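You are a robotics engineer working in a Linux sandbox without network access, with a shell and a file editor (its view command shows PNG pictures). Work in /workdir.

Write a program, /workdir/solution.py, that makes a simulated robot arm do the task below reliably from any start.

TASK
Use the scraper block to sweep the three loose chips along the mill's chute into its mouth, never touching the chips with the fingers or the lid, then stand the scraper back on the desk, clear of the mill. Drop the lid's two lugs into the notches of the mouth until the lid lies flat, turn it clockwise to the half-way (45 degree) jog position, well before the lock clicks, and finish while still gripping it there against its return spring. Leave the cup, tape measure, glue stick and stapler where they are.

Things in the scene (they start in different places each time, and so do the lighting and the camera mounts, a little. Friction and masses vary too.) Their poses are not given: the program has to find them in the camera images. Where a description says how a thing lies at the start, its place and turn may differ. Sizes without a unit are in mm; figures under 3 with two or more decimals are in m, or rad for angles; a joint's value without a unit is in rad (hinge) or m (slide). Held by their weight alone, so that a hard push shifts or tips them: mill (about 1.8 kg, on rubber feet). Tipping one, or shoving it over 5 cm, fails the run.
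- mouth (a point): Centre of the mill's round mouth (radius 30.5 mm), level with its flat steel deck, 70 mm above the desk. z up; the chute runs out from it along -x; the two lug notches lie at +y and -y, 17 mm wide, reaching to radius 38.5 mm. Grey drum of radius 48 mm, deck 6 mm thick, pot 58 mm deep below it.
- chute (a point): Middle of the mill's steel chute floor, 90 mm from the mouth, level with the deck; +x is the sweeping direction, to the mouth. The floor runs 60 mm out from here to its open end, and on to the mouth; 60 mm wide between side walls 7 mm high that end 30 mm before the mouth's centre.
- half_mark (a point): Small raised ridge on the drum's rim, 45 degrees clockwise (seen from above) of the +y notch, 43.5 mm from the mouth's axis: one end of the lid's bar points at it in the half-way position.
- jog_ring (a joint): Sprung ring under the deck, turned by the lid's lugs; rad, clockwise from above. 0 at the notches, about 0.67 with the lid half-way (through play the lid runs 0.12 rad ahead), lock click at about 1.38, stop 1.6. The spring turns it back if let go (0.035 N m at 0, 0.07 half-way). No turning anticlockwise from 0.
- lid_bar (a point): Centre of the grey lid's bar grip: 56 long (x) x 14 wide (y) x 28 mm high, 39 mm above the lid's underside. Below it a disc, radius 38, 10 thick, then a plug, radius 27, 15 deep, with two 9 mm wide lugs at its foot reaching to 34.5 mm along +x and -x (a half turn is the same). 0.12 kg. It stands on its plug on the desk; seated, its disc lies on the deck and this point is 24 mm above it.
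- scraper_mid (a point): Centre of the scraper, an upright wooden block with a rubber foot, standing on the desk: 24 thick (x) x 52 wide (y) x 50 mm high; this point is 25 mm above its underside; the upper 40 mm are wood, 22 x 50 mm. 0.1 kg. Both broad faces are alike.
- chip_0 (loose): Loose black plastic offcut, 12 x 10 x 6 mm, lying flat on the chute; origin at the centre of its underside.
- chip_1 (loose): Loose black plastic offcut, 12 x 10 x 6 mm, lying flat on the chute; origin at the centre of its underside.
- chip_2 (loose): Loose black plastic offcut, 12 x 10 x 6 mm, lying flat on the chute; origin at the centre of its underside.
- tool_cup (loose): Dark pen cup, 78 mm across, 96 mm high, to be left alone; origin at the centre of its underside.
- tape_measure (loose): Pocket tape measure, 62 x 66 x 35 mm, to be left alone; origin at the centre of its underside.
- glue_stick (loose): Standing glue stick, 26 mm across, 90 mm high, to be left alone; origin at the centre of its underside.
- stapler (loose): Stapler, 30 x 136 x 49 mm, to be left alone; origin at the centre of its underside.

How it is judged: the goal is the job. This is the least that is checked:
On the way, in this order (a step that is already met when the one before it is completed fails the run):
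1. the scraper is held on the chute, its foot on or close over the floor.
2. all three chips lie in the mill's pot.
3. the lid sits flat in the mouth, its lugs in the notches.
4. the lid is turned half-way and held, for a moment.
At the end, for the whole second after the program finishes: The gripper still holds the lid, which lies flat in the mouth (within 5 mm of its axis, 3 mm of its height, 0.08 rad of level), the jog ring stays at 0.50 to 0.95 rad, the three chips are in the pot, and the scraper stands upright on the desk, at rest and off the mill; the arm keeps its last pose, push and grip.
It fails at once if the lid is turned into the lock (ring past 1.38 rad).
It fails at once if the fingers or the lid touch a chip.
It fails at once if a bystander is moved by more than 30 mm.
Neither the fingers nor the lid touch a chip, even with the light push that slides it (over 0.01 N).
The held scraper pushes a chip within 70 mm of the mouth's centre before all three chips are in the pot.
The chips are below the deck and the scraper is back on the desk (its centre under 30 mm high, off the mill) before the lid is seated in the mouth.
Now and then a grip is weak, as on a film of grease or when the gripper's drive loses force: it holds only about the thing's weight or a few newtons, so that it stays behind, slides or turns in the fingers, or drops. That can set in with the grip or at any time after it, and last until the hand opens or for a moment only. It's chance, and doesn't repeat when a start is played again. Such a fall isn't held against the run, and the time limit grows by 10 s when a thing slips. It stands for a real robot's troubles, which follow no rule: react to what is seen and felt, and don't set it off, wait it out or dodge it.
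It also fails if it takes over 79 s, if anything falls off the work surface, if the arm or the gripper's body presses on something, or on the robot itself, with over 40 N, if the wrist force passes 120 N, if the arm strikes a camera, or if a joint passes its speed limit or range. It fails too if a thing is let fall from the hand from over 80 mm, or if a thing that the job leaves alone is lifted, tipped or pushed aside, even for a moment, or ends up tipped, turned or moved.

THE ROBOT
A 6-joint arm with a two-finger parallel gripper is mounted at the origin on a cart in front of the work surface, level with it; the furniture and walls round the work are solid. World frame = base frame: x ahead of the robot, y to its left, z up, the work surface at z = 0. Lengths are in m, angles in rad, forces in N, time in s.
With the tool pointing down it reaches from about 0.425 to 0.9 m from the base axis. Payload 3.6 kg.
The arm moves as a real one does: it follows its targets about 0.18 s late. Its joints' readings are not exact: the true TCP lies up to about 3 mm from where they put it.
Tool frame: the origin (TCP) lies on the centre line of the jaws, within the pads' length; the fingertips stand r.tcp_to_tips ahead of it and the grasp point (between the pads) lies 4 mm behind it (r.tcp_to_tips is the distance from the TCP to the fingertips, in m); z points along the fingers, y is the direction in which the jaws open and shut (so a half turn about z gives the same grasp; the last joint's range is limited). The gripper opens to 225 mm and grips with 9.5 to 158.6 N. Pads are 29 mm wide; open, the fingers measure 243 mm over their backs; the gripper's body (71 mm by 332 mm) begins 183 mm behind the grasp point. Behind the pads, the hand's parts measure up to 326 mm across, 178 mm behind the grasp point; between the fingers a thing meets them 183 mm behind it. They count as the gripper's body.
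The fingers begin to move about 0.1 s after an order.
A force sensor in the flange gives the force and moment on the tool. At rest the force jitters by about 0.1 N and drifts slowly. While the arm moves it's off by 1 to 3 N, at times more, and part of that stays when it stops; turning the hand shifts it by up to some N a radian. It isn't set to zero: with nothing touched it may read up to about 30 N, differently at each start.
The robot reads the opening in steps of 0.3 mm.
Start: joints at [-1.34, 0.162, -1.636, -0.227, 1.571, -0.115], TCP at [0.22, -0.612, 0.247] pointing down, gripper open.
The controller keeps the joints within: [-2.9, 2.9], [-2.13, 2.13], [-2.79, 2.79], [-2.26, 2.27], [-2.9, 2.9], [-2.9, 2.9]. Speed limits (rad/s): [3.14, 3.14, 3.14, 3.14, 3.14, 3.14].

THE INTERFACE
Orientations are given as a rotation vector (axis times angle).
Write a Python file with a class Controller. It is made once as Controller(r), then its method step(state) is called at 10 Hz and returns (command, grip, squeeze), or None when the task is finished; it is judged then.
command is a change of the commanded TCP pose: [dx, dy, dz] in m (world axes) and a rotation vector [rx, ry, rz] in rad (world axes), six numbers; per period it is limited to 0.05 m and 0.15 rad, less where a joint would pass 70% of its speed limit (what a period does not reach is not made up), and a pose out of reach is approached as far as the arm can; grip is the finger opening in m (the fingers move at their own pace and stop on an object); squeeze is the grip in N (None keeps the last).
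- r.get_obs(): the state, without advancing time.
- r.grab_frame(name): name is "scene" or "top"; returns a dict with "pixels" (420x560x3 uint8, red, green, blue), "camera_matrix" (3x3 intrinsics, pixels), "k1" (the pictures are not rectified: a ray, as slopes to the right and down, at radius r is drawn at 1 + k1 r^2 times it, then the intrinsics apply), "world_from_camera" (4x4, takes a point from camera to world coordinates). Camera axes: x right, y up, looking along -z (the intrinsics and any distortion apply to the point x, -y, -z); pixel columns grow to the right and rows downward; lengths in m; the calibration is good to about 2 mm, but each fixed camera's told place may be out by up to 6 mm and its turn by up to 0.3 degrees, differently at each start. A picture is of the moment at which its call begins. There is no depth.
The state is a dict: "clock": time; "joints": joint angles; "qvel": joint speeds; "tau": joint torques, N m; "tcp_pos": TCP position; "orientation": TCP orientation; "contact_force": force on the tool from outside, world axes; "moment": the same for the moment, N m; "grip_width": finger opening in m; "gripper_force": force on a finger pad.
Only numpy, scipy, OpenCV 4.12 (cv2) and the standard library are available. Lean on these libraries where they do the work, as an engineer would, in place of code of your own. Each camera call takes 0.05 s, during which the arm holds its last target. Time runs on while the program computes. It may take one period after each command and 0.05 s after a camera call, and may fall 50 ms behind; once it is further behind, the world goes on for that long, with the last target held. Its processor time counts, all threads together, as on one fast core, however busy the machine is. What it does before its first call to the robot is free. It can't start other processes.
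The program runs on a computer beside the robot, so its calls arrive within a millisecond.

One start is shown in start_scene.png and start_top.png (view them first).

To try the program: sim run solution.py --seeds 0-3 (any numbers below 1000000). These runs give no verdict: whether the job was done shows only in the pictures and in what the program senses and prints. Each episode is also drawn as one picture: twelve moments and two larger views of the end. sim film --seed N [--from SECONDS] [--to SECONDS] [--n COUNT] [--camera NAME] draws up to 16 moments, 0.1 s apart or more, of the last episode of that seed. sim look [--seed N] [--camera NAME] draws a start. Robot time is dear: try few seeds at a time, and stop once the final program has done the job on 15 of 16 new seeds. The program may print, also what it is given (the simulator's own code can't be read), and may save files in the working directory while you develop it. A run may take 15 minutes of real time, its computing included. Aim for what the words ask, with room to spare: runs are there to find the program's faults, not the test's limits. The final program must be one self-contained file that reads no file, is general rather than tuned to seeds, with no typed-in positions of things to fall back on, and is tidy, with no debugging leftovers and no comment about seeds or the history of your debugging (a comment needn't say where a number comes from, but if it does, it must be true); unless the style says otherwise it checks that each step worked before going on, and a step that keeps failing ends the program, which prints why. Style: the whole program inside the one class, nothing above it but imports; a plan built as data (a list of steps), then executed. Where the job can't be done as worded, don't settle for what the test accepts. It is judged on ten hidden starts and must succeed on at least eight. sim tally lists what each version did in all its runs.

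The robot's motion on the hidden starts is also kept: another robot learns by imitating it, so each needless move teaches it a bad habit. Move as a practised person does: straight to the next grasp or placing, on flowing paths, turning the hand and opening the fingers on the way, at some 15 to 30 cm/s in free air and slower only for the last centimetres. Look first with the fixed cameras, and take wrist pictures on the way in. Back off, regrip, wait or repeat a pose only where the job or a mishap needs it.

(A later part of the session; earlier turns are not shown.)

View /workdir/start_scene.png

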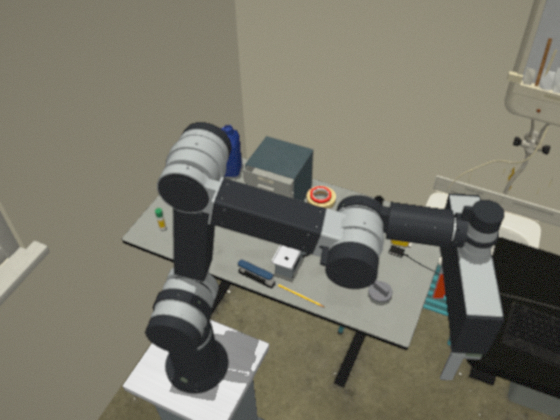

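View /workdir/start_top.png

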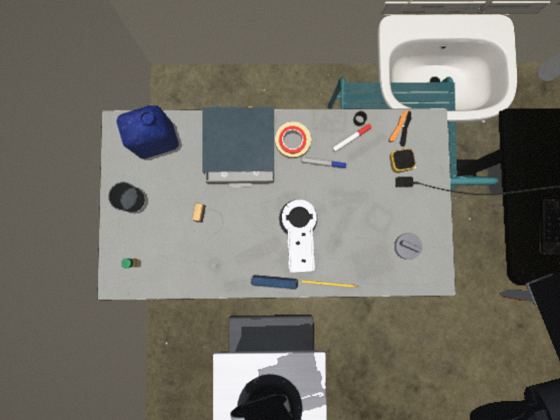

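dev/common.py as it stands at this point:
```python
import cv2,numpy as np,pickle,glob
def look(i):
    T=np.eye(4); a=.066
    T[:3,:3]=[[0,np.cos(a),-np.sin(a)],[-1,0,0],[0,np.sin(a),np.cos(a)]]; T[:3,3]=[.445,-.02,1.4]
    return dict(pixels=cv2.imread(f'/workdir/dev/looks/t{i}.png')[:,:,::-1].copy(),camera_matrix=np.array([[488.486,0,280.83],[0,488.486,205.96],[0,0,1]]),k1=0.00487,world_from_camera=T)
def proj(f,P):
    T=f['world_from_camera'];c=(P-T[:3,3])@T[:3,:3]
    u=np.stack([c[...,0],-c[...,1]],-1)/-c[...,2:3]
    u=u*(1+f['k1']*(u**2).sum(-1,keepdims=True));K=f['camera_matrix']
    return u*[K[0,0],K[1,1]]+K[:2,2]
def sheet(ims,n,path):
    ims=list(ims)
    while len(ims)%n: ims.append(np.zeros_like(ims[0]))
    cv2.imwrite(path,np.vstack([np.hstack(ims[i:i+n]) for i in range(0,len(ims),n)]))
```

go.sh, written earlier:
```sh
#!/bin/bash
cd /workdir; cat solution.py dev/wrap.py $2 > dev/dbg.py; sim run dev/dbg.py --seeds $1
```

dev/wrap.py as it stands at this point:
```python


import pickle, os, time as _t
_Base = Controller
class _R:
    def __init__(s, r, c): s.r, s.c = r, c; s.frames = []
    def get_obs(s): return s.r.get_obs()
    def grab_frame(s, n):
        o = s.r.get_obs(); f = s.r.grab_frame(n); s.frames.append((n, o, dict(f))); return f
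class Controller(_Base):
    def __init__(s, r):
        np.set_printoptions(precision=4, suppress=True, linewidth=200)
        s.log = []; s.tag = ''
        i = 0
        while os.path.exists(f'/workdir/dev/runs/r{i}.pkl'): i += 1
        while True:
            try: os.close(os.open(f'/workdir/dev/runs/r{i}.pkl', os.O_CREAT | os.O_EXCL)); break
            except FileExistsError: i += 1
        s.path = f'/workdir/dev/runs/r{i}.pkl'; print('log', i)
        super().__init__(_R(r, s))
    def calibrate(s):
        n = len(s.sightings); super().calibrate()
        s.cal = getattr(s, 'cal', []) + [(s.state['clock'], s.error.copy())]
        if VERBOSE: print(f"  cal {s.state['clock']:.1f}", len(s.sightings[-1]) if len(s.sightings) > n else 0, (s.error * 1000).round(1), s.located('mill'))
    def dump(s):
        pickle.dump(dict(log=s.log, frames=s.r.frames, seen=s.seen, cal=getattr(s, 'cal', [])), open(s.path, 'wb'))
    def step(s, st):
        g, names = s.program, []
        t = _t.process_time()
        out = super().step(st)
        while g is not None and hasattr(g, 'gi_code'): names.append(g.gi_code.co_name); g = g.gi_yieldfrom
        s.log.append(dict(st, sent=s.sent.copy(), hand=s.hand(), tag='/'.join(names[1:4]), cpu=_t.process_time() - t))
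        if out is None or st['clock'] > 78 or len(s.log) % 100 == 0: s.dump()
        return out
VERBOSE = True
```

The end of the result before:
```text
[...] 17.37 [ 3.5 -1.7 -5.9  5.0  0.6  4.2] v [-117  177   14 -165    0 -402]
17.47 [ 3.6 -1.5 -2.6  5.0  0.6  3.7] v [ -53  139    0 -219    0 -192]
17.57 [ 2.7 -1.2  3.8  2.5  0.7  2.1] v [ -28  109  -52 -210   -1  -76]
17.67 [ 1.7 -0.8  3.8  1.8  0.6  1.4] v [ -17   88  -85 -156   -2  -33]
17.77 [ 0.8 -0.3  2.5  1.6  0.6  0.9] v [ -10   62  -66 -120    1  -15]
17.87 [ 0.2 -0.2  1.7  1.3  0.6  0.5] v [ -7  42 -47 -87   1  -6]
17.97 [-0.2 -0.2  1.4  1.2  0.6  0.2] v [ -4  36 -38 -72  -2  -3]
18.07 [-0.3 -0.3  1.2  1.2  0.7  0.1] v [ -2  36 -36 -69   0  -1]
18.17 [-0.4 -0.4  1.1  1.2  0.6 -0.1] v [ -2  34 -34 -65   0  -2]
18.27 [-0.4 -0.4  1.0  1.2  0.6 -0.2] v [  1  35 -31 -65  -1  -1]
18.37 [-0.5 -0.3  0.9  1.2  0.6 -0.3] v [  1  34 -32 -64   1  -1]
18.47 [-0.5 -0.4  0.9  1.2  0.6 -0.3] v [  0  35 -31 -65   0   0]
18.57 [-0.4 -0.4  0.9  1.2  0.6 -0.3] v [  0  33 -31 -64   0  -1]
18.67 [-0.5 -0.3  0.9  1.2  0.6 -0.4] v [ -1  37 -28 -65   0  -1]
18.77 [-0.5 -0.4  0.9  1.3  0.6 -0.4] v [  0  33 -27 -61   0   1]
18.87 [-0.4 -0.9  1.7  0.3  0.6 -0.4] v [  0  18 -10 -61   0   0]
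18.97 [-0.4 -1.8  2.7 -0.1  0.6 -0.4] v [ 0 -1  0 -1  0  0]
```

```bash
cd /workdir; cat > solution.py <<'E'
from collections import Counter, deque

import cv2
import numpy as np
from scipy.optimize import least_squares
from scipy.spatial.transform import Rotation


class Controller:
    """Sweeps the chips into the mill, then seats the lid and holds it at the jog position.

    A thing's pose is (x, y, yaw). The hand's is (x, y, z, yaw): it points down, with its jaws across
    its yaw. The top camera's mounting error is estimated from pictures of the hand taken on the way.
    """

    # The plan: (step, its arguments). A step checks its own result and raises a Mishap if it is wrong.
    PLAN = [
        ("survey", ("scraper", "lid")),
        ("reach", ("scraper",)),
        ("grip", ("scraper",)),
        ("sweep", ()),
        ("set_down", ()),
        ("check_chute", ()),
        ("release", ()),
        ("reach", ("lid",)),
        ("check_ready", ()),
        ("grip", ("lid",)),
        ("seat", ()),
        ("jog", ()),
    ]
    TRIES = 4

    # The things (m): width between the jaws, and height of the TCP over the underside when held.
    WIDTH = {"scraper": 0.022, "lid": 0.014}
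    HOLD = {"scraper": 0.028, "lid": 0.037}
    DECK, WALL, PLUG = 0.070, 0.007, 0.015
    CHUTE_END = -0.150
    JOG = np.pi / 4

    # The robot (m): half sizes of the light top of the gripper's body and its height over the TCP,
    # and the heights of the force sensor and of the wrist's axis over the TCP.
    PLATE = (0.0339, 0.1588, 0.328)
    SENSOR, WRIST = 0.355, 0.38

    # Motion (s, m/s, rad/s, m, N).
    PERIOD = 0.1
    FAST, LIFT, NEAR, FEEL = 0.28, 0.2, 0.1, 0.022
    TURN_RATE = 1.2
    CARRY = 0.105
    SKIM = 0.0015
    SQUEEZE = 20.0

    class Mishap(Exception):
        """A step did not work."""

    def __init__(self, r):
        cv2.setNumThreads(1)
        self.r = r
        self.state = r.get_obs()
        self.sent = self.hand()                 # the target given to the arm so far
        self.lead = self.sent.copy()            # the point that the target follows
        self.trail = deque([self.lead] * 4, maxlen=4)
        self.trim = np.zeros(4)                 # correction for the joints' friction
        self.opening, self.squeeze = self.state["grip_width"], self.SQUEEZE
        self.recent = deque([self.wrench()] * 5, maxlen=5)
        self.error = np.zeros(7)                # camera's shift and turn, and the hand's yaw error
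        self.sightings = []
        self.seen = {}                          # thing: (x, y, z, yaw) with the camera's told pose
        self.home = {}                          # thing: where it stood on the desk
        self.thing, self.held = None, False
        self.program = self.execute()

    def step(self, state):
        self.recent.append(self.wrench())
        self.state = state
        return next(self.program, None)

    def execute(self):
        """Run the plan; after a mishap, look again and go on from the step that the scene calls for."""
        failures, index, upset = Counter(), 0, False
        while index < len(self.PLAN):
            name, arguments = ("recover", ()) if upset else self.PLAN[index]
            try:
                following = yield from getattr(self, name)(*arguments)
                index, upset = self.PLAN.index(following) if following else index + 1, False
            except self.Mishap as mishap:
                failures[name, arguments] += 1
                print(f"{self.state['clock']:.1f} s, {name}: {mishap}")
                if failures[name, arguments] == self.TRIES:
                    print(f"Stopped: {name} failed {self.TRIES} times.")
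                    return
                upset = name != "survey"
        print("Done: the lid is held at the jog position.")

    # ---------------------------------------------------------------- steps

    def survey(self, *things):
        """Find the mill, its chips and the named things."""
        frame = self.look()
        self.camera = frame["world_from_camera"][:3, 3]
        self.find_mill(frame)
        self.chips, self.unchecked = self.find_chips(frame)
        if "scraper" in things:
            self.find_scraper(frame)
        if "lid" in things:
            self.find_lid(frame)
        if self.thing is None:
            self.frame, self.bulky = frame, self.find_bulky(frame)
            self.home = {thing: self.seen[thing] for thing in things}
            if not len(self.chips):
                raise self.Mishap("no chips can be seen on the chute")
        yield from ()

    def reach(self, thing):
        """Bring the open fingers round the thing."""
        self.thing = thing
        pose = self.located(self.seen[thing])
        yaw = self.hand_yaw(pose[2] + (np.pi / 2 if thing == "scraper" else 0), pose)
        z = self.floor(thing) + self.HOLD[thing]
        self.opening, self.squeeze = self.WIDTH[thing] + 0.028, self.SQUEEZE
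        yield from self.travel((*pose[:2], max(self.CARRY + 0.01, z + 0.045), yaw))
        self.calibrate(self.r.grab_frame("top"))
        pose = self.located(self.seen[thing])
        yield from self.follow([((*pose[:2], z + 0.025, yaw), self.LIFT), ((*pose[:2], z, yaw), self.NEAR)])
        yield from self.arrive(0.004)

    def grip(self, thing):
        self.opening = 0.0
        yield from self.tick()
        self.calibrate(self.r.grab_frame("top"))
        for _ in range(6):
            yield from self.tick()
            if self.state["gripper_force"] > 0.5 * self.squeeze:
                break
        if abs(self.state["grip_width"] - self.WIDTH[thing]) > 0.002:
            raise self.Mishap(f"the fingers closed to {self.state['grip_width'] * 1000:.0f} mm on the {thing}")
        self.held, self.grasp = True, self.hand()
        self.hang = self.grasp[2] - self.floor(thing)

    def sweep(self):
        """Lower the scraper into the chute behind the last chip and skim the floor up to the mouth."""
        if not len(self.chips):
            return
        mill = self.located(self.seen["mill"])
        yaw = self.hand_yaw(mill[2] + np.pi / 2, mill)
        x, y = self.chips[:, 0].min() - 0.023, 0.0
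        self.chips = np.empty((0, 2))
        self.unchecked[:] = True
        yield from self.travel(self.over_mill(x, y, self.CARRY - self.DECK, yaw))
        for _ in range(3):
            touch = yield from self.lower(self.over_mill(x, y, self.WALL + 0.005, yaw), self.over_mill(x, y, self.SKIM, yaw))
            if touch is None:
                break
            height, side = touch[2] - self.DECK, touch[1]
            if height < 0.003 or abs(side) < 0.012:
                self.hang += height
                break
            y -= np.sign(side) * 0.003
            yield from self.follow([(self.lead + [0, 0, 0.006, 0], self.NEAR)])
        else:
            raise self.Mishap("the scraper does not go down between the chute's walls")
        yield from self.skim(self.over_mill(-0.024, y, self.SKIM, yaw), mill[2])
        self.calibrate(self.r.grab_frame("top"))

    def set_down(self):
        """Stand the held thing where it stood at first."""
        home = self.located(self.home[self.thing])
        yaw = self.hand_yaw(home[2] + (np.pi / 2 if self.thing == "scraper" else 0), home)
        down = self.holding_at((*home[:2], -0.0005), yaw)
        yield from self.travel(down + [0, 0, self.CARRY, 0])
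        yield from self.lower(down + [0, 0, 0.005, 0], down, 0.16)
        self.seen[self.thing] = self.home[self.thing]

    def check_chute(self):
        """Sweep again if a chip shows; what the arm hides now is checked before the lid is gripped."""
        self.inspect(self.look())
        if len(self.chips):
            raise self.Mishap("a chip is still on the mill")
        yield from ()

    def release(self):
        self.held, self.opening = False, self.WIDTH[self.thing] + 0.022
        for _ in range(10):
            yield from self.tick()
            if self.state["grip_width"] > self.WIDTH[self.thing] + 0.002:
                return
        raise self.Mishap("the fingers do not open")

    def check_ready(self):
        """The lid may go on once the whole chute is seen clear and the scraper is seen standing."""
        frame = self.look()
        self.inspect(frame)
        scraper = self.around(self.seen["scraper"], 0.03)
        aside = self.unchecked.mean() > 0.02 or self.covered(frame, scraper, self.hand()).any()
        if aside:
            yield from self.stand_aside(scraper)
            frame = self.look()
            self.inspect(frame)
        if len(self.chips):
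            raise self.Mishap("a chip is still on the mill")
        self.thing = "scraper"
        self.find_scraper(frame, near=self.seen["scraper"])
        self.thing = "lid"
        if aside:
            yield from self.reach("lid")

    def seat(self):
        """Lower the lid into the mouth; if it lands on the deck, shift it away from the touch."""
        mill = self.located(self.seen["mill"])
        yaw, shift = self.hand_yaw(mill[2] + np.pi / 2, mill), np.zeros(2)
        yield from self.travel(self.over_mill(0, 0, self.CARRY - self.DECK, yaw))
        for _ in range(5):
            touch = yield from self.lower(self.over_mill(*shift, 0.006, yaw), self.over_mill(*shift, -self.PLUG - 0.007, yaw))
            if touch is None:
                raise self.Mishap("the lid met nothing where the mill should be")
            height = touch[2] - self.DECK
            if height < 0.003 - self.PLUG:
                return
            if abs(height) > 0.006:
                raise self.Mishap(f"the lid stops {(height + self.PLUG) * 1000:.0f} mm above its seat")
            shift -= 0.0028 * touch[:2] / np.linalg.norm(touch[:2])
            yield from self.follow([(self.lead + [0, 0, 0.006, 0], self.NEAR)])
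        raise self.Mishap("the lugs do not go into the notches")

    def jog(self):
        """Turn the lid clockwise to the half-way mark and hold it there."""
        goal = self.lead - [0, 0, 0, self.JOG]
        self.squeeze = 2 * self.SQUEEZE
        yield from self.follow([(goal, self.FEEL)], turn_rate=0.8, limit=30)
        yield from self.wait(8)
        if abs(self.hand()[3] - goal[3]) > 0.05 or self.state["grip_width"] > self.WIDTH["lid"] + 0.002:
            raise self.Mishap("the lid has not followed the turn")

    def recover(self):
        """Put down what is held, stand aside, look again, and name the step to go on from."""
        self.halt()
        if self.held:
            yield from self.set_down()
            yield from self.release()
        self.opening = max(self.state["grip_width"], self.WIDTH[self.thing] + 0.022)
        yield from self.stand_aside(self.around(self.hand(), 0.07))
        yield from self.survey(self.thing)
        if len(self.chips) or self.floor("scraper") or not self.at_home("scraper"):
            return ("reach", ("scraper",))
        return ("reach", ("lid",))

    # ---------------------------------------------------------------- where things are

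    def located(self, seen):
        """A pose in the robot's frame: where a thing was seen, corrected for the camera's error."""
        origin = self.camera + self.error[:3]
        ray = Rotation.from_rotvec(self.error[3:6]).apply(seen[:3] - self.camera)
        return np.r_[(origin + ray * (seen[2] - origin[2]) / ray[2])[:2], seen[3] + self.error[5]]

    def floor(self, thing):
        """Height of what the thing stands on."""
        return self.DECK if self.seen[thing][2] > self.DECK else 0.0

    def at_home(self, thing):
        return np.linalg.norm(self.seen[thing][:2] - self.home[thing][:2]) < 0.02

    def holding_at(self, point, yaw):
        """Hand pose that puts the middle of the held thing's underside at a point."""
        along_pads = (self.located(self.seen[self.thing])[:2] - self.grasp[:2]) @ [np.cos(self.grasp[3]), np.sin(self.grasp[3])]
        return np.r_[point, yaw] - [along_pads * np.cos(yaw), along_pads * np.sin(yaw), -self.hang, 0]

    def over_mill(self, x, y, height, yaw):
        """The same for a point in the mill's frame, its height counted from the deck."""
        return self.holding_at(self.place(self.located(self.seen["mill"]), (x, y, self.DECK + height)), yaw)

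    def hand_yaw(self, yaw, point):
        """Of the hand's yaws that give the same grasp, the nearest that the last joint allows at a point."""
        yaw, middle = self.nearest(yaw, self.lead[3]), np.arctan2(point[1], point[0]) - 0.15
        return yaw if abs(yaw - middle) < 2.65 else self.nearest(yaw, middle)

    def around(self, centre, radius):
        return self.arc(radius, 0.04, np.arange(0, 2 * np.pi, 0.5))[:, :3] + [centre[0], centre[1], 0]

    # ---------------------------------------------------------------- motion

    def hand(self):
        """The hand's measured pose."""
        axis = Rotation.from_rotvec(self.state["orientation"]).apply([1, 0, 0])
        rough = self.state["joints"][0] - self.state["joints"][5]
        return np.r_[self.state["tcp_pos"], self.nearest(np.arctan2(axis[1], axis[0]), rough)]

    def wrench(self):
        return np.r_[self.state["contact_force"], self.state["moment"]]

    def felt(self):
        """The change of the wrench against the last half second."""
        return self.wrench() - np.median(self.recent, axis=0)

    def tick(self, limit=np.inf):
        """One period. The target is a running mean of the lead point, which rounds corners and eases speed."""
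        self.trail.append(self.lead)
        change = np.mean(self.trail, axis=0) + self.trim - self.sent
        self.sent, self.trim = self.sent + change, 0.9 * self.trim
        yield np.r_[change[:3], 0, 0, change[3]], self.opening, self.squeeze
        if self.held and self.state["grip_width"] < self.WIDTH[self.thing] - 0.004:
            self.held = False
            raise self.Mishap(f"the {self.thing} slipped out of the fingers")
        force = self.felt()[:3]
        if force @ (change[:3] / (np.linalg.norm(change[:3]) + 1e-9)) < -limit:
            raise self.Mishap("the hand met something on its way")

    def wait(self, periods):
        for _ in range(periods):
            yield from self.tick()

    def halt(self):
        """Drop the rest of the move and stay where the hand is."""
        self.lead = self.hand()
        self.trail.extend([self.lead] * self.trail.maxlen)
        self.trim[:] = 0

    def waypoints(self, legs, turn_rate=TURN_RATE):
        """The lead point's poses, period by period, along legs of (pose, speed)."""
        poses = np.array([self.lead] + [pose for pose, _ in legs], float)
        steps = np.diff(poses, axis=0)
        spans = np.maximum(np.linalg.norm(steps[:, :3], axis=1) / [speed for _, speed in legs], np.abs(steps[:, 3]) / turn_rate)
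        times = np.r_[0, np.cumsum(spans + 1e-9)]
        ticks = np.linspace(0, times[-1], max(1, round(times[-1] / self.PERIOD)) + 1)[1:]
        return list(np.column_stack([np.interp(ticks, times, column) for column in poses.T]))

    def follow(self, legs, turn_rate=TURN_RATE, limit=15.0):
        for self.lead in self.waypoints(legs, turn_rate):
            yield from self.tick(limit)

    def arrive(self, tolerance):
        for _ in range(15):
            if np.linalg.norm(self.hand()[:3] - self.lead[:3]) < tolerance:
                return
            yield from self.tick(15.0)
        raise self.Mishap("the hand does not get to its place")

    def route(self, start, goal):
        """Points of the straightest level curve that keeps off the robot's base and off bulky things."""
        u = np.linspace(0, 1, 13)[:, None]
        line = start + u * (goal - start)
        outward = line[6] / np.linalg.norm(line[6])
        options = []
        for bow in np.arange(-0.08, 0.161, 0.01):
            curve = line + 4 * u * (1 - u) * bow * outward
            room = np.linalg.norm(curve[:, None] - self.bulky, axis=2).min(1, initial=1)
            reach = np.linalg.norm(curve, axis=1)
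            lack = max(min(0.075, room[0], room[-1]) - room.min(), min(0.42, reach[0], reach[-1]) - reach.min())
            options.append((max(lack, 0.003), abs(bow), curve))
        return min(options, key=lambda option: option[:2])[2]

    def travel(self, goal):
        """Rise to the goal's height if below it, and cross to it, turning on the way."""
        start = np.r_[self.lead[:2], max(self.lead[2], goal[2]), self.lead[3]]
        poses = np.linspace(start, goal, 13)
        poses[:, :2] = self.route(start[:2], np.array(goal[:2]))
        yield from self.follow([(start, self.LIFT)] + [(pose, self.FAST) for pose in poses[1:]])

    def lower(self, near, lowest, speed=NEAR):
        """Go down, slowly from near to lowest, unless the held thing touches something first.

        Gives None, or the touch: its place across the thing in the mill's axes, and the underside's height.
        """
        for self.lead in self.waypoints([(near, speed), (lowest, self.FEEL)]) + [lowest] * 8:
            yield from self.tick()
            slow = self.hand()[2] < near[2]
            if self.felt()[2] > (4.0 if slow else 8.0):
                break
            if self.hand()[2] < lowest[2] + 0.0012:
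                return None
        else:
            return None
        free = np.median(self.recent, axis=0)
        self.halt()
        self.lead[:2], self.lead[3] = lowest[:2], lowest[3]
        yield from self.tick()
        force, moment = np.split(self.wrench() - free, 2)
        moment = moment - np.cross([0, 0, -self.SENSOR - self.hang], force)
        across = self.place((0, 0, -self.seen["mill"][3]), np.cross([0, 0, 1], moment)) / max(force[2], 4.0)
        return np.r_[across[:2], self.hand()[2] - self.hang]

    def skim(self, goal, heading):
        """Move level and straight to the goal, trimming out the hand's errors across the path."""
        along = np.array([np.cos(heading), np.sin(heading), 0])
        self.trim[2] = 0.001
        for self.lead in self.waypoints([(goal, 0.08)]) + [goal] * 10:
            yield from self.tick(25.0)
            gap = goal[:3] - self.hand()[:3]
            self.trim[:3] += 0.3 * (gap - (gap @ along) * along)
            if gap @ along < 0.004:
                return
        raise self.Mishap("the scraper is stuck in the chute")

    def stand_aside(self, points):
        """Go to the nearest place from which the arm hides neither these points nor the mill."""
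        mill = self.seen["mill"][[0, 1, 3]]
        points = np.vstack([points, self.place(mill, self.mill_outline()[::4, :3])])
        places = [np.array([0.47 * np.cos(a), 0.47 * np.sin(a), 0.15, self.nearest(a + np.pi / 2, a + np.sign(self.lead[3] - a))])
                  for a in np.arange(-1.3, 0.81, 0.1)]
        yield from self.travel(min(places, key=lambda place: (
            self.covered(self.frame, points, place).sum(), np.linalg.norm(place[:2] - self.lead[:2]))))
        yield from self.arrive(0.015)

    # ---------------------------------------------------------------- geometry

    @staticmethod
    def place(pose, points):
        """World coordinates of points given in the frame pose = (x, y, yaw)."""
        c, s = np.cos(pose[2]), np.sin(pose[2])
        return np.asarray(points, float) @ [[c, s, 0], [-s, c, 0], [0, 0, 1]] + [pose[0], pose[1], 0]

    @staticmethod
    def nearest(yaw, wanted):
        """The yaw, give or take half turns, that is nearest to the wanted one."""
        return wanted + (yaw - wanted + np.pi / 2) % np.pi - np.pi / 2

    @staticmethod
    def arc(radius, z, angles):
        """Outline samples (point, outward normal) on a level circle."""
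        normals = np.c_[np.cos(angles), np.sin(angles), np.zeros(len(angles))]
        return np.c_[radius * normals + [0, 0, z], normals]

    @staticmethod
    def line(a, b, normal, count):
        """Outline samples (point, outward normal) on a straight edge."""
        return np.c_[np.linspace(a, b, count), np.tile(normal, (count, 1))]

    def rectangle(self, a, b, z, counts):
        """Outline samples on a level rectangle with half sizes a and b, short of its corners."""
        return np.vstack([edge for s in (1, -1) for edge in (
            self.line((s * a, 0.005 - b, z), (s * a, b - 0.005, z), (s, 0, 0), counts[0]),
            self.line((0.005 - a, s * b, z), (a - 0.005, s * b, z), (0, s, 0), counts[1]))])

    # ---------------------------------------------------------------- pictures

    @staticmethod
    def project(frame, points, error=None):
        """Pixels of world points; error is the camera's shift and turn from its told pose."""
        turn, origin = frame["world_from_camera"][:3, :3], frame["world_from_camera"][:3, 3]
        if error is not None:
            turn, origin = cv2.Rodrigues(error[3:6])[0] @ turn, origin + error[:3]
        local = (points - origin) @ turn
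        ray = local[..., :2] * [1, -1] / -local[..., 2:]
        ray = ray * (1 + frame["k1"] * (ray ** 2).sum(-1, keepdims=True))
        return ray * np.diag(frame["camera_matrix"])[:2] + frame["camera_matrix"][:2, 2]

    @staticmethod
    def sample(image, pixels):
        return cv2.remap(image, pixels.astype(np.float32), None, cv2.INTER_CUBIC, borderMode=cv2.BORDER_REPLICATE)

    def plan_view(self, frame, pose, xs, ys, z):
        """World points and pixels of a level grid in the frame of pose."""
        points = self.place(pose, np.stack(np.meshgrid(xs, ys, [z], indexing="ij"), -1)[:, :, 0])
        return points, self.project(frame, points)

    def workspace(self, frame, z, near=None):
        """A plan view, with 3 mm cells, of the desk within reach or of the part near a point."""
        if near is not None:
            cells = np.arange(-0.09, 0.09, 0.003)
            return self.plan_view(frame, (near[0], near[1], 0), cells, cells, z)
        return self.plan_view(frame, (0, 0, 0), np.arange(0.25, 0.76, 0.003), np.arange(-0.57, 0.52, 0.003), z)

    @staticmethod
    def ring_mean(view, inner, outer):
        """Mean of a workspace view over a ring round every cell."""
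        cells = int(outer / 0.003)
        radius = np.hypot(*np.mgrid[-cells:cells + 1, -cells:cells + 1]) * 0.003
        kernel = ((radius >= inner) & (radius <= outer)).astype(np.float32)
        return cv2.filter2D(view.astype(np.float32), -1, kernel / kernel.sum())

    def look(self):
        """A top picture with its grey level and its tints against the desk, which shadows hardly change."""
        frame = self.r.grab_frame("top")
        rgb = frame["pixels"].astype(np.float32)
        log = cv2.log(cv2.GaussianBlur(rgb, (0, 0), 0.7) + 5)
        frame["grey"] = rgb @ np.float32([1 / 3] * 3)
        if self.thing is None:
            _, desk = self.plan_view(frame, (0, 0, 0), np.arange(0.35, 0.65, 0.01), np.arange(-0.4, 0.4, 0.01), 0)
            self.desk_tint = np.median(self.sample(log - log[..., 1:2], desk), axis=(0, 1))
            self.desk_grey = np.percentile(self.sample(frame["grey"], desk), 70)
        frame["blue"] = (log - self.desk_tint) @ np.float32([-0.3, -0.7, 1])
        frame["wood"] = rgb @ (np.exp(-self.desk_tint) * np.float32([1, 0, -1]))
        return frame

    def covered(self, frame, points, hand, by_body=True):
        """Which of the points the arm may hide when the hand has this pose."""
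        swing = np.arctan2(hand[1], hand[0]) - np.arcsin(0.075 / np.hypot(*hand[:2]))
        wrist = hand[:3] + [0, 0, self.WRIST]
        knuckle = wrist - 0.24 * np.array([np.cos(swing), np.sin(swing), 0])
        mask = np.zeros(frame["pixels"].shape[:2], np.uint8)
        links = ((wrist - [0, 0, 0.05], wrist + [0, 0, 0.08], 0.045), (wrist, knuckle, 0.053), (knuckle, (0, 0, 0.7), 0.08))
        for a, b, radius in links:
            ends = self.project(frame, np.array([a, b]), self.error).round().astype(int).tolist()
            cv2.line(mask, *ends, 1, round(2 * radius * frame["camera_matrix"][0, 0] / (self.camera[2] - a[2])))
        for a, b, low, high in ((0.042, 0.172, 0.175, 0.335), (0.03, 0.035, -0.03, 0.175)) if by_body else ():
            box = [(i * a, j * b, hand[2] + k) for i in (1, -1) for j in (1, -1) for k in (low, high)]
            corners = self.project(frame, self.place(hand[[0, 1, 3]], box), self.error)
            cv2.fillConvexPoly(mask, cv2.convexHull(corners.round().astype(np.int32)), 1)
        return self.sample(mask, self.project(frame, points).reshape(-1, points.shape[-2], 2)).reshape(points.shape[:-1]) > 0

    def find_edges(self, frame, image, points, normals, reach, least, error=None):
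        """Where the image falls most steeply along each normal: pixels, image normals, and which were found."""
        at = self.project(frame, points, error)
        out = self.project(frame, points + 0.001 * normals, error) - at
        out /= np.linalg.norm(out, axis=1, keepdims=True)
        offsets = np.arange(-reach - 0.5, reach + 0.55, 0.1)
        profile = self.sample(image, at[:, None] + offsets[:, None] * out[:, None])
        fall = profile[:, :-10] - profile[:, 10:]
        best = fall.argmax(1)
        found = (fall.max(1) > least) & (best > 0) & (best < fall.shape[1] - 1)
        return at + offsets[best + 5, None] * out, out, found

    def fit_outline(self, frame, image, outline, pose, least):
        """Fit the pose of an outline to the image's edges; also gives the share of samples that agree."""
        pose = np.array(pose, float)
        for reach in (2.5, 1.5, 1.0):
            edge, out, found = self.find_edges(frame, image, self.place(pose, outline[:, :3]),
                                               self.place((0, 0, pose[2]), outline[:, 3:]), reach, least)

            def misfit(p, start=pose):
                gap = ((self.project(frame, self.place(p, outline[:, :3])) - edge) * out).sum(1)
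                return np.r_[gap[found], p - start]

            fit = least_squares(misfit, pose, loss="soft_l1", f_scale=0.3, x_scale=[1e-3, 1e-3, 0.03], max_nfev=8)
            pose = fit.x
        return pose, np.sum(np.abs(fit.fun[:-3]) < 0.6) / len(outline)

    def calibrate(self, frame):
        """Find the edges of the gripper's light top in a picture, and refit the camera's error to all so far."""
        grey = frame["pixels"] @ np.float32([1 / 3] * 3)
        outline = self.rectangle(*self.PLATE[:2], -self.PLATE[2], (28, 12))
        tcp, turn = self.state["tcp_pos"], Rotation.from_rotvec(self.state["orientation"])
        points, normals = tcp + turn.apply(outline[:, :3]), turn.apply(outline[:, 3:])
        swing = np.cross([0, 0, 1], points - tcp)
        at = self.project(frame, points, self.error)
        visible = ~self.covered(frame, points, self.hand(), False) & np.all((at > 8) & (at < np.array(grey.shape[::-1]) - 8), axis=1)
        spread = np.array([0.0035] * 3 + [0.003] * 3 + [0.01])
        error = self.error
        for reach in (3, 1.5) if self.sightings else (9, 4, 1.5):
            edge, out, found = self.find_edges(frame, grey, points + error[6] * swing, normals, reach, 15, error)
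            sighting = np.c_[points, swing, edge, out][found & visible]
            rows = np.vstack(self.sightings + [sighting])

            def misfit(e):
                gap = ((self.project(frame, rows[:, :3] + e[6] * rows[:, 3:6], e) - rows[:, 6:8]) * rows[:, 8:]).sum(1)
                return np.r_[0.5 * np.sign(gap) * np.sqrt(np.log1p((gap / 0.5) ** 2)), e / spread]

            error = least_squares(misfit, error, x_scale=spread, max_nfev=6).x
        if len(sighting) >= 15:
            self.sightings.append(sighting)
            self.error = error

    # ---------------------------------------------------------------- finding the things

    def mill_outline(self):
        """The deck's and chute's edges as they show: the bright steel bleeds 1.5 mm into the dark."""
        z, angles = self.DECK, np.linspace(0.42, np.pi - 0.42, 22) - np.pi / 2
        parts = [self.arc(0.029, z, np.r_[angles, angles + np.pi]) * [1, 1, 1, -1, -1, 1],
                 self.arc(0.048, z, np.linspace(-2.2, 2.2, 24)),
                 self.line((self.CHUTE_END, -0.024, z), (self.CHUTE_END, 0.024, z), (-1, 0, 0), 8)]
        for s in (1, -1):
            parts += [self.line((-0.145, s * 0.0342, z + self.WALL), (-0.05, s * 0.0342, z + self.WALL), (0, s, 0), 20),
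                      self.line((-0.004, s * 0.037, z), (0.004, s * 0.037, z), (0, -s, 0), 3)]
        return np.vstack(parts)

    def spot_mill(self, frame):
        """The mill is a dark mouth in a light ring, with a light, bluish chute running out from it."""
        points, pixels = self.workspace(frame, self.DECK)
        grey, blue = self.sample(frame["grey"], pixels), self.sample(frame["blue"], pixels)
        level = np.log(np.maximum(grey, 30))
        steel = (blue > -0.02) & (blue < 0.2) & (grey > 0.5 * self.desk_grey)
        score = self.ring_mean(steel, 0.034, 0.045) ** 3 * (self.ring_mean(level, 0.034, 0.045) - self.ring_mean(level, 0, 0.028))
        fits = []
        for _ in range(3):
            x, y, _ = points.reshape(-1, 3)[score.argmax()]
            score[np.hypot(points[..., 0] - x, points[..., 1] - y) < 0.05] = 0
            yaws = np.arange(-np.pi, np.pi, 0.025)
            strip = np.array([(a, b, self.DECK) for a in np.arange(-0.145, -0.05, 0.006) for b in (-0.026, 0.026, -0.041, 0.041)])
            strips = self.project(frame, np.array([self.place((x, y, yaw), strip) for yaw in yaws]))
            cue = np.clip(self.sample(frame["blue"], strips), -0.02, 0.05) / 0.05
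            cue += np.log(np.maximum(self.sample(frame["grey"], strips), 0.6 * self.desk_grey))
            yaw = yaws[(cue @ np.tile([1, 1, -1, -1], len(strip) // 4)).argmax()]
            fits.append(self.fit_outline(frame, frame["grey"], self.mill_outline(), (x, y, yaw), 8))
            if fits[-1][1] > 0.7:
                break
        return max(fits, key=lambda fit: fit[1])

    def find_mill(self, frame):
        share = 0
        if "mill" in self.seen:
            pose, share = self.fit_outline(frame, frame["grey"], self.mill_outline(), self.seen["mill"][[0, 1, 3]], 8)
        if share < 0.7:
            pose, share = max([self.spot_mill(frame)] + ([(pose, share)] if share else []), key=lambda fit: fit[1])
        if share < 0.5:
            raise self.Mishap("the mill cannot be found")
        self.seen["mill"] = np.insert(pose, 2, self.DECK)

    def find_chips(self, frame):
        """Points of the chute and deck, in the mill's frame, with a small black thing on them; and which are hidden."""
        xs, ys = np.arange(-0.152, 0.046, 0.001), np.arange(-0.045, 0.0451, 0.001)
        points, pixels = self.plan_view(frame, self.seen["mill"][[0, 1, 3]], xs, ys, self.DECK + 0.003)
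        grey, hidden = self.sample(frame["grey"], pixels), self.covered(frame, points, self.hand())
        x, y = np.meshgrid(xs, ys, indexing="ij")
        radius = np.hypot(x, y)
        steel = ((x < 0) & (x > -0.148) & (np.abs(y) < 0.029)) | (radius < 0.044)
        steel &= (radius > 0.0335) & ~((np.abs(x) < 0.0115) & (np.abs(y) < 0.0415))
        black = np.percentile(grey, 5)
        dark = steel & ~hidden & (grey - black < 0.4 * (cv2.morphologyEx(grey, cv2.MORPH_CLOSE, np.ones((19, 19), np.uint8)) - black))
        dark &= grey < black + 0.45 * self.desk_grey
        dark = cv2.morphologyEx(dark.astype(np.uint8), cv2.MORPH_OPEN, np.ones((5, 5), np.uint8)) > 0
        return np.c_[x[dark], y[dark]], hidden[steel]

    def inspect(self, frame):
        """Update the camera's error, the mill's pose if it is in plain view, and what is known of the chips."""
        self.calibrate(frame)
        if not self.covered(frame, self.place(self.seen["mill"][[0, 1, 3]], self.mill_outline()[:, :3]), self.hand()).any():
            self.find_mill(frame)
        self.chips, hidden = self.find_chips(frame)
        self.unchecked &= hidden

    def find_block(self, frame, half, z, near):
        """Best match (pose, score) for a wood-coloured rectangle with these half sizes at this height."""
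        points, pixels = self.workspace(frame, z, near)
        wood = np.maximum(self.sample(frame["wood"], pixels), 0)
        tinted = cv2.blur(self.sample(frame["blue"], pixels), (5, 5)) < -0.12
        x, y = np.mgrid[-13:14, -13:14] * 0.003
        best, start = 0, (*points[0, 0, :2], 0)
        for yaw in np.arange(0, np.pi, np.pi / 18):
            u, v = x * np.cos(yaw) + y * np.sin(yaw), y * np.cos(yaw) - x * np.sin(yaw)
            shape = np.clip(0.5 + np.minimum(half[0] - np.abs(u), half[1] - np.abs(v)) / 0.005, 0, 1)
            match = np.pad(cv2.matchTemplate(wood, shape.astype(np.float32), cv2.TM_CCOEFF_NORMED), 13) * tinted
            if match.max() > best:
                best, start = match.max(), (*points.reshape(-1, 3)[match.argmax(), :2], yaw)
        # A well-lit side face merges with the top, and the edge that shows is then the lower one.
        top = self.rectangle(*half, z, (14, 6))
        facing = self.place((0, 0, start[2]), top[:, 3:])[:, :2] @ (self.camera[:2] - start[:2]) > 0
        silhouette = top - np.outer(facing, [0, 0, min(z, 0.04), 0, 0, 0])
        pose, _ = max((self.fit_outline(frame, frame["wood"], outline, start, 5) for outline in (top, silhouette)),
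                      key=lambda fit: fit[1])
        return pose, best

    def on_mill(self, point):
        x, y, _ = self.place((0, 0, -self.seen["mill"][3]), np.r_[point[:2] - self.seen["mill"][:2], 0])
        return np.hypot(x, y) < 0.05 or (self.CHUTE_END - 0.005 < x < 0 and abs(y) < 0.04)

    def find_scraper(self, frame, near=None):
        """The scraper stands on the desk or, if it slipped there, on the mill."""
        z = 0.05
        pose, score = self.find_block(frame, (0.0115, 0.0255), z, near)
        if self.on_mill(pose):
            z += self.DECK
            pose, score = self.find_block(frame, (0.0115, 0.0255), z, pose)
        self.q = score
        if score < 0.85:
            raise self.Mishap("the scraper cannot be seen standing")
        self.seen["scraper"] = np.insert(pose, 2, z)

    def find_lid(self, frame):
        """The lid is a bluish grey disc on the desk; the long edges of its bar give its yaw."""
        points, pixels = self.workspace(frame, 0.025)
        grey, blue = self.sample(frame["grey"], pixels), self.sample(frame["blue"], pixels)
        mill = np.zeros(frame["grey"].shape, np.float32)
        for z in (0.02, self.DECK):
            for x, radius in ((0, 0.052), (-0.04, 0.037), (-0.08, 0.037), (-0.12, 0.037)):
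                rim = self.place(self.seen["mill"][[0, 1, 3]], self.arc(radius, z, np.arange(0, 6.28, 0.3))[:, :3] + [x, 0, 0])
                cv2.fillConvexPoly(mill, self.project(frame, rim).round().astype(np.int32), 1)
        lid = (blue > 0.018) & (blue < 0.2) & (grey > 0.2 * self.desk_grey) & (self.sample(mill, pixels) < 0.5)
        lid &= ~self.covered(frame, points, self.hand())
        score = self.ring_mean(lid, 0, 0.036) - self.ring_mean(lid, 0.043, 0.052)
        score[self.ring_mean(grey / self.ring_mean(grey, 0.045, 0.06), 0, 0.036) < 0.55] = 0
        rim = self.arc(0.038, 0.022, np.linspace(0, 2 * np.pi, 72, endpoint=False))
        start = (*points.reshape(-1, 3)[score.argmax(), :2], 0)
        pose, share = self.fit_outline(frame, np.clip(frame["blue"], -0.02, 0.2), rim, start, 0.006)
        yaws = np.arange(0, np.pi, 0.02)
        strip = self.plan_view(frame, (0, 0, 0), np.linspace(-0.024, 0.024, 17), np.arange(-0.011, 0.0111, 0.001), 0.053)[0]
        strips = self.project(frame, np.vstack([self.place((*pose[:2], yaw), strip) for yaw in yaws]))
        level = self.sample(np.log(frame["grey"] + 10), strips).reshape(len(yaws), len(strip), -1)
        slope = np.tanh((level[..., 2:] - level[..., :-2]) / 0.15).mean(1)
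        bar = slope[:, 2:7].max(1) - slope[:, -7:-2].min(1)
        self.q = score.max(), share, bar.max()
        if score.max() < 0.6 or share < 0.5 or bar.max() < 0.5:
            raise self.Mishap("the lid cannot be seen standing on the desk")
        self.seen["lid"] = np.r_[pose[:2], 0.022, yaws[bar.argmax()]]

    def find_bulky(self, frame):
        """Points on the outlines of large, dark or coloured things, which may stand too high to pass over."""
        points, pixels = self.workspace(frame, 0.12)
        solid = (self.sample(frame["blue"], pixels) > 0.14) | (self.sample(frame["grey"], pixels) < 0.3 * self.desk_grey)
        solid = cv2.morphologyEx((solid & ~self.covered(frame, points, self.hand())).astype(np.uint8), cv2.MORPH_OPEN, np.ones((21, 21), np.uint8))
        return points[cv2.morphologyEx(solid, cv2.MORPH_GRADIENT, np.ones((2, 2), np.uint8)) > 0][::3, :2]
E
cat > dev/t5.py <<'E'
from common import *
import sys,time;sys.path.insert(0,'/workdir')
from solution import Controller as C
np.set_printoptions(precision=3,suppress=True,linewidth=220)
o=pickle.load(open('f0.pkl','rb'))['obs'];old=np.load('rows.npy');V=[]
class R:
    def get_obs(s):return o
    def grab_frame(s,n):return look(i)
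for i in range(100,180):
    c=C(R());t=time.process_time()
    try:list(c.survey('scraper','lid'))
    except C.Mishap as e:print(i,e);continue
    t=time.process_time()-t
    new=np.concatenate([c.seen[k][[0,1,3]] for k in('mill','scraper','lid')]);d=new-old[i-100];d[2::3]=c.nearest(d[2::3],0)/20
    m=np.zeros((200,100),np.uint8);m[((c.chips[:,0]+.153)*1000).round().astype(int),((c.chips[:,1]+.046)*1000).round().astype(int)]=1
    n=cv2.connectedComponents(m)[0]-1
    if abs(d).max()>.0015 or n!=3 or i<103:print(i,d*1000,n,len(c.chips),t)
    if i%5==0 or i in(151,177,179,137,130):
        f=c.frame;im=f['pixels'][:,:,::-1].copy()
        for p in c.project(f,np.c_[c.bulky,np.full(len(c.bulky),.12)]):cv2.circle(im,tuple(p.astype(int).tolist()),1,(0,0,255),-1)
        ch=c.place(new[:3],(-.13,0,0))[:2]
        for a,b in((np.array([.22,-.61]),new[3:5]),(new[3:5],ch),(new[:2],new[3:5]),(new[3:5],new[6:8]),(new[6:8],new[:2])):
            cv2.polylines(im,[c.project(f,np.c_[c.route(a,b),np.full(13,.1)]).astype(np.int32)],False,(0,160,0))
        V.append(im[100:330,90:480])
sheet(V,5,'a.png')
E
cd dev; OMP_NUM_THREADS=1 python3 t5.py
```

View /workdir/dev/a.png

```text
100 [ 0.026  0.034  0.019 -0.042  0.082  0.191  0.022  0.01   0.   ] 3 173 0.380715096
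101 [ 0.098 -0.037 -0.012  0.043  0.023  0.225  0.042  0.016  0.   ] 3 119 0.29385107300000013
102 [ 0.017  0.012  0.011  0.017 -0.039  0.537  0.025  0.003  0.   ] 3 179 0.29389191299999995
151 [ 0.064 -0.004  0.01   0.433 -1.631  0.032  0.084 -0.092  0.   ] 3 257 0.45243621599999884
153 [-0.045 -0.042 -0.     0.293  0.339 -1.544 -0.02  -0.018  0.   ] 3 181 0.4911697799999999
166 [-0.04  -0.006 -0.005  0.064 -0.012 -0.395 -0.116 -0.216 -2.   ] 3 148 0.4537566539999993
```

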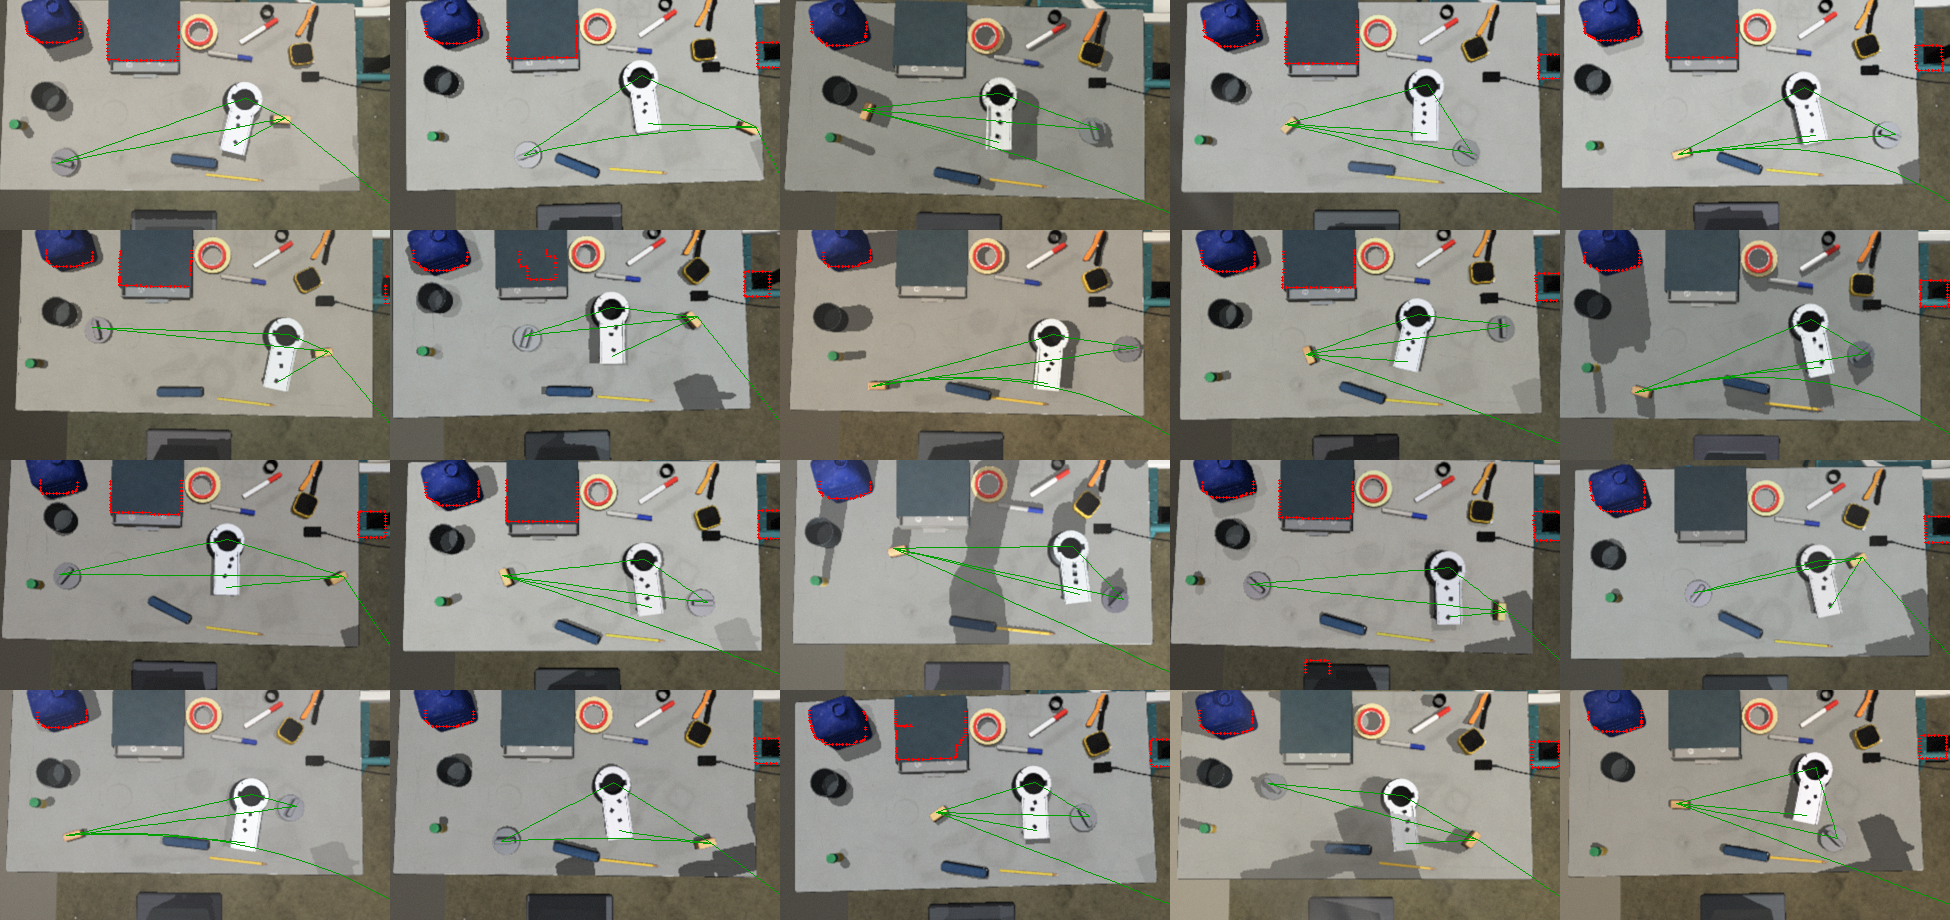

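```bash
cd /workdir; python3 - <<'E'
s=open('solution.py').read()
a=s.index('    def find_bulky')
s=s[:a]+'''    def find_bulky(self, frame):
        """Points on the outlines of large things bluer than the desk, which may stand too high to pass over."""
        points, pixels = self.workspace(frame, 0.12)
        tinted = (cv2.blur(self.sample(frame["blue"], pixels), (5, 5)) > 0.03) & ~self.covered(frame, points, self.hand())
        solid = cv2.morphologyEx(tinted.astype(np.uint8), cv2.MORPH_OPEN, np.ones((39, 39), np.uint8))
        return points[cv2.morphologyEx(solid, cv2.MORPH_GRADIENT, np.ones((2, 2), np.uint8)) > 0][::3, :2]
'''
open('solution.py','w').write(s)
s=open('dev/wrap.py').read()
s=s.replace("def calibrate(s):","def calibrate(s, f):").replace("super().calibrate()","super().calibrate(f)").replace("s.located('mill')","s.located(s.seen['mill'])")
s=s.replace("    def dump(s):",'''    def lower(s, *a):
        t = yield from super().lower(*a)
        print(f"  lower {s.thing} {s.state['clock']:.1f} touch", None if t is None else (t * 1000).round(1), 'F', s.felt()[:3].round(0))
        return t
    def inspect(s, f):
        super().inspect(f); print(f"  inspect chips {len(s.chips)} unchecked {s.unchecked.mean():.2f}", s.located(s.seen['mill']))
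    def find_scraper(s, f, near=None):
        try: super().find_scraper(f, near)
        finally: print('  scraper', s.seen.get('scraper'), getattr(s, 'q', 0))
    def jog(s):
        m = s.wrench()
        yield from super().jog()
        print('  jog dMz', round(s.wrench()[5] - m[5], 3), 'F', (s.wrench() - m)[:3].round(1), 'z', round(s.hand()[2] - s.hang, 4), 'w', s.state['grip_width'])
    def dump(s):''').replace("VERBOSE = True","VERBOSE = False").replace("names[1:4]","[n for n in names[1:] if n!='tick'][:3]")
open('dev/wrap.py','w').write(s)
E
cd dev; sed -i 's/    if i%5==0/    print(c.bulky[(c.bulky[:,1]>0)\&(c.bulky[:,1]<.15),0].min(initial=9).round(3),(c.bulky[:,0]<.58).sum(),end=" | ")\n    if i%5==0/' t5.py;  OMP_NUM_THREADS=1 python3 t5.py; cd ..; for s in 164 121 168 151; do dev/go.sh $s; done
```

```text
100 [ 0.026  0.034  0.019 -0.042  0.082  0.191  0.022  0.01   0.   ] 3 173 0.330383098
0.625 0 | 101 [ 0.098 -0.037 -0.012  0.043  0.023  0.225  0.042  0.016  0.   ] 3 119 0.37232435900000005
0.634 0 | 102 [ 0.017  0.012  0.011  0.017 -0.039  0.537  0.025  0.003  0.   ] 3 179 0.36810331499999993
0.649 0 | 0.628 0 | 0.655 0 | 0.643 0 | 0.637 0 | 0.613 0 | 0.655 0 | 0.631 0 | 0.634 0 | 0.631 0 | 0.628 0 | 0.655 0 | 0.625 0 | 0.616 0 | 0.613 0 | 0.649 0 | 0.616 0 | 0.64 0 | 0.646 0 | 0.64 0 | 0.655 0 | 0.661 0 | 0.622 0 | 0.631 0 | 0.649 0 | 0.652 0 | 0.658 0 | 0.637 0 | 0.658 0 | 0.634 0 | 0.655 0 | 0.607 0 | 0.613 0 | 0.661 0 | 0.646 0 | 0.628 0 | 0.634 0 | 0.628 0 | 0.649 0 | 0.631 0 | 0.613 0 | 0.652 0 | 0.616 0 | 0.637 0 | 0.643 0 | 0.628 0 | 0.655 0 | 0.634 0 | 0.637 0 | 151 [ 0.064 -0.004  0.01   0.433 -1.631  0.032  0.084 -0.092  0.   ] 3 257 0.3762663869999976
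0.661 0 | 0.619 0 | 153 [-0.045 -0.042 -0.     0.293  0.339 -1.544 -0.02  -0.018  0.   ] 3 181 0.40790583800000135
0.643 0 | 0.643 0 | 0.628 0 | 0.634 0 | 0.646 0 | 0.64 0 | 0.607 0 | 0.622 0 | 0.628 0 | 0.637 0 | 0.631 0 | 0.628 0 | 0.664 0 | 166 [-0.04  -0.006 -0.005  0.064 -0.012 -0.395 -0.116 -0.216 -2.   ] 3 148 0.4677328900000006
0.652 0 | 0.613 0 | 0.655 0 | 0.625 0 | 0.661 0 | 0.637 0 | 0.658 0 | 0.628 0 | 0.625 0 | 0.619 0 | 0.622 0 | 0.643 0 | 0.652 0 | 0.658 0 | seed 164: ran (43.71 s, 0.11 s of it while the program computed)
  peaks (forces smoothed over 0.04 s; joint_speed as a share of its limit): {'wrist_N': 57.63, 'joint_speed': 0.44}
  printed:
    log 1
      scraper [ 0.4878 -0.45    0.05    0.6758] 0.9593491
      lower scraper 6.1 touch None F [0. 0. 0.]
    6.4 s, sweep: the hand met something on its way
      lower scraper 9.6 touch None F [-0. -0.  0.]
      scraper [ 0.4885 -0.4498  0.05    0.6755] 0.9619257
      lower scraper 18.0 touch None F [-0.  0.  0.]
    18.3 s, sweep: the hand met something on its way
      lower scraper 21.5 touch None F [-0.  0.  0.]
      scraper [ 0.4879 -0.4499  0.05    0.6725] 0.96074986
      lower scraper 30.1 touch None F [ 0. -0. -0.]
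    30.4 s, sweep: the hand met something on its way
      lower scraper 33.6 touch None F [-0.  0.  0.]
      scraper [ 0.4879 -0.4498  0.05    0.6731] 0.9610158
      lower scraper 42.1 touch None F [ 0. -0.  0.]
    42.4 s, sweep: the hand met something on its way
    Stopped: sweep failed 4 times.
seed 164 drawn, picture: /workdir/pics/film_5_164.png
1 run
seed 121: ran (36.45 s, 0.1 s of it while the program computed)
  peaks (forces smoothed over 0.04 s; joint_speed as a share of its limit): {'wrist_N': 73.96, 'joint_speed': 0.56}
  printed:
    log 2
      scraper [0.5381 0.3361 0.05   1.9062] 0.9628031
      lower scraper 8.6 touch None F [0. 0. 0.]
    8.8 s, sweep: the hand met something on its way
      lower scraper 12.1 touch None F [ 0. -0.  1.]
      scraper [0.5385 0.335  0.05   1.8885] 0.9470276
      lower scraper 20.1 touch None F [ 1. -0. -0.]
      lower scraper 24.9 touch None F [ 1. -0.  1.]
      inspect chips 0 unchecked 0.00 [ 0.5582 -0.1068 -0.1848]
      inspect chips 0 unchecked 0.00 [ 0.5585 -0.106  -0.1848]
      scraper [0.5382 0.3359 0.05   1.8806] 0.96019065
      lower lid 33.4 touch [16.5  1.3 54.4] F [-23.   2.  41.]
      jog dMz 0.494 F [-7.7  1.2 26. ] z 0.0543 w 0.013850000000000001
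    Done: the lid is held at the jog position.
seed 121 drawn, picture: /workdir/pics/film_6_121.png
1 run
seed 168: ran (23.46 s, 0.16 s of it while the program computed)
  peaks (forces smoothed over 0.04 s; joint_speed as a share of its limit): {'wrist_N': 43.12, 'joint_speed': 0.4}
  printed:
    log 3
      scraper [ 0.553  -0.3017  0.05    2.0807] 0.97841686
      lower scraper 6.3 touch None F [ 0. -0.  0.]
      lower scraper 11.1 touch None F [ 0. -0. -0.]
      inspect chips 0 unchecked 0.70 [ 0.5975 -0.1788  0.1906]
      inspect chips 0 unchecked 0.00 [ 0.5978 -0.1783  0.186 ]
      scraper [ 0.5541 -0.3036  0.05    2.072 ] 0.9685187
      lower lid 20.4 touch [ 19.  -13.8  54.3] F [-21.   3.  36.]
      jog dMz 0.198 F [18.9 -1.7 -5. ] z 0.0544 w 0.013850000000000001
    Done: the lid is held at the jog position.
seed 168 drawn, picture: /workdir/pics/film_7_168.png
1 run
seed 151: ran (24.05 s, 0.05 s of it while the program computed)
  peaks (forces smoothed over 0.04 s; joint_speed as a share of its limit): {'wrist_N': 66.8, 'joint_speed': 0.45}
  printed:
    log 4
      scraper [0.5657 0.1885 0.05   0.2409] 0.9444409
      lower scraper 8.4 touch None F [ 0.  0. -0.]
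      lower scraper 13.4 touch None F [ 1. -0.  1.]
      inspect chips 0 unchecked 0.00 [ 0.573  -0.2998  0.1138]
      inspect chips 0 unchecked 0.00 [ 0.573  -0.299   0.1133]
      scraper [0.5662 0.1889 0.05   0.239 ] 0.9316646
      lower lid 20.9 touch [-3.2 -7.2 55.1] F [-5.  3. 23.]
      jog dMz 0.821 F [-21.9   5.9  37.3] z 0.0548 w 0.013850000000000001
    Done: the lid is held at the jog position.
seed 151 drawn, picture: /workdir/pics/film_8_151.png
1 run
```

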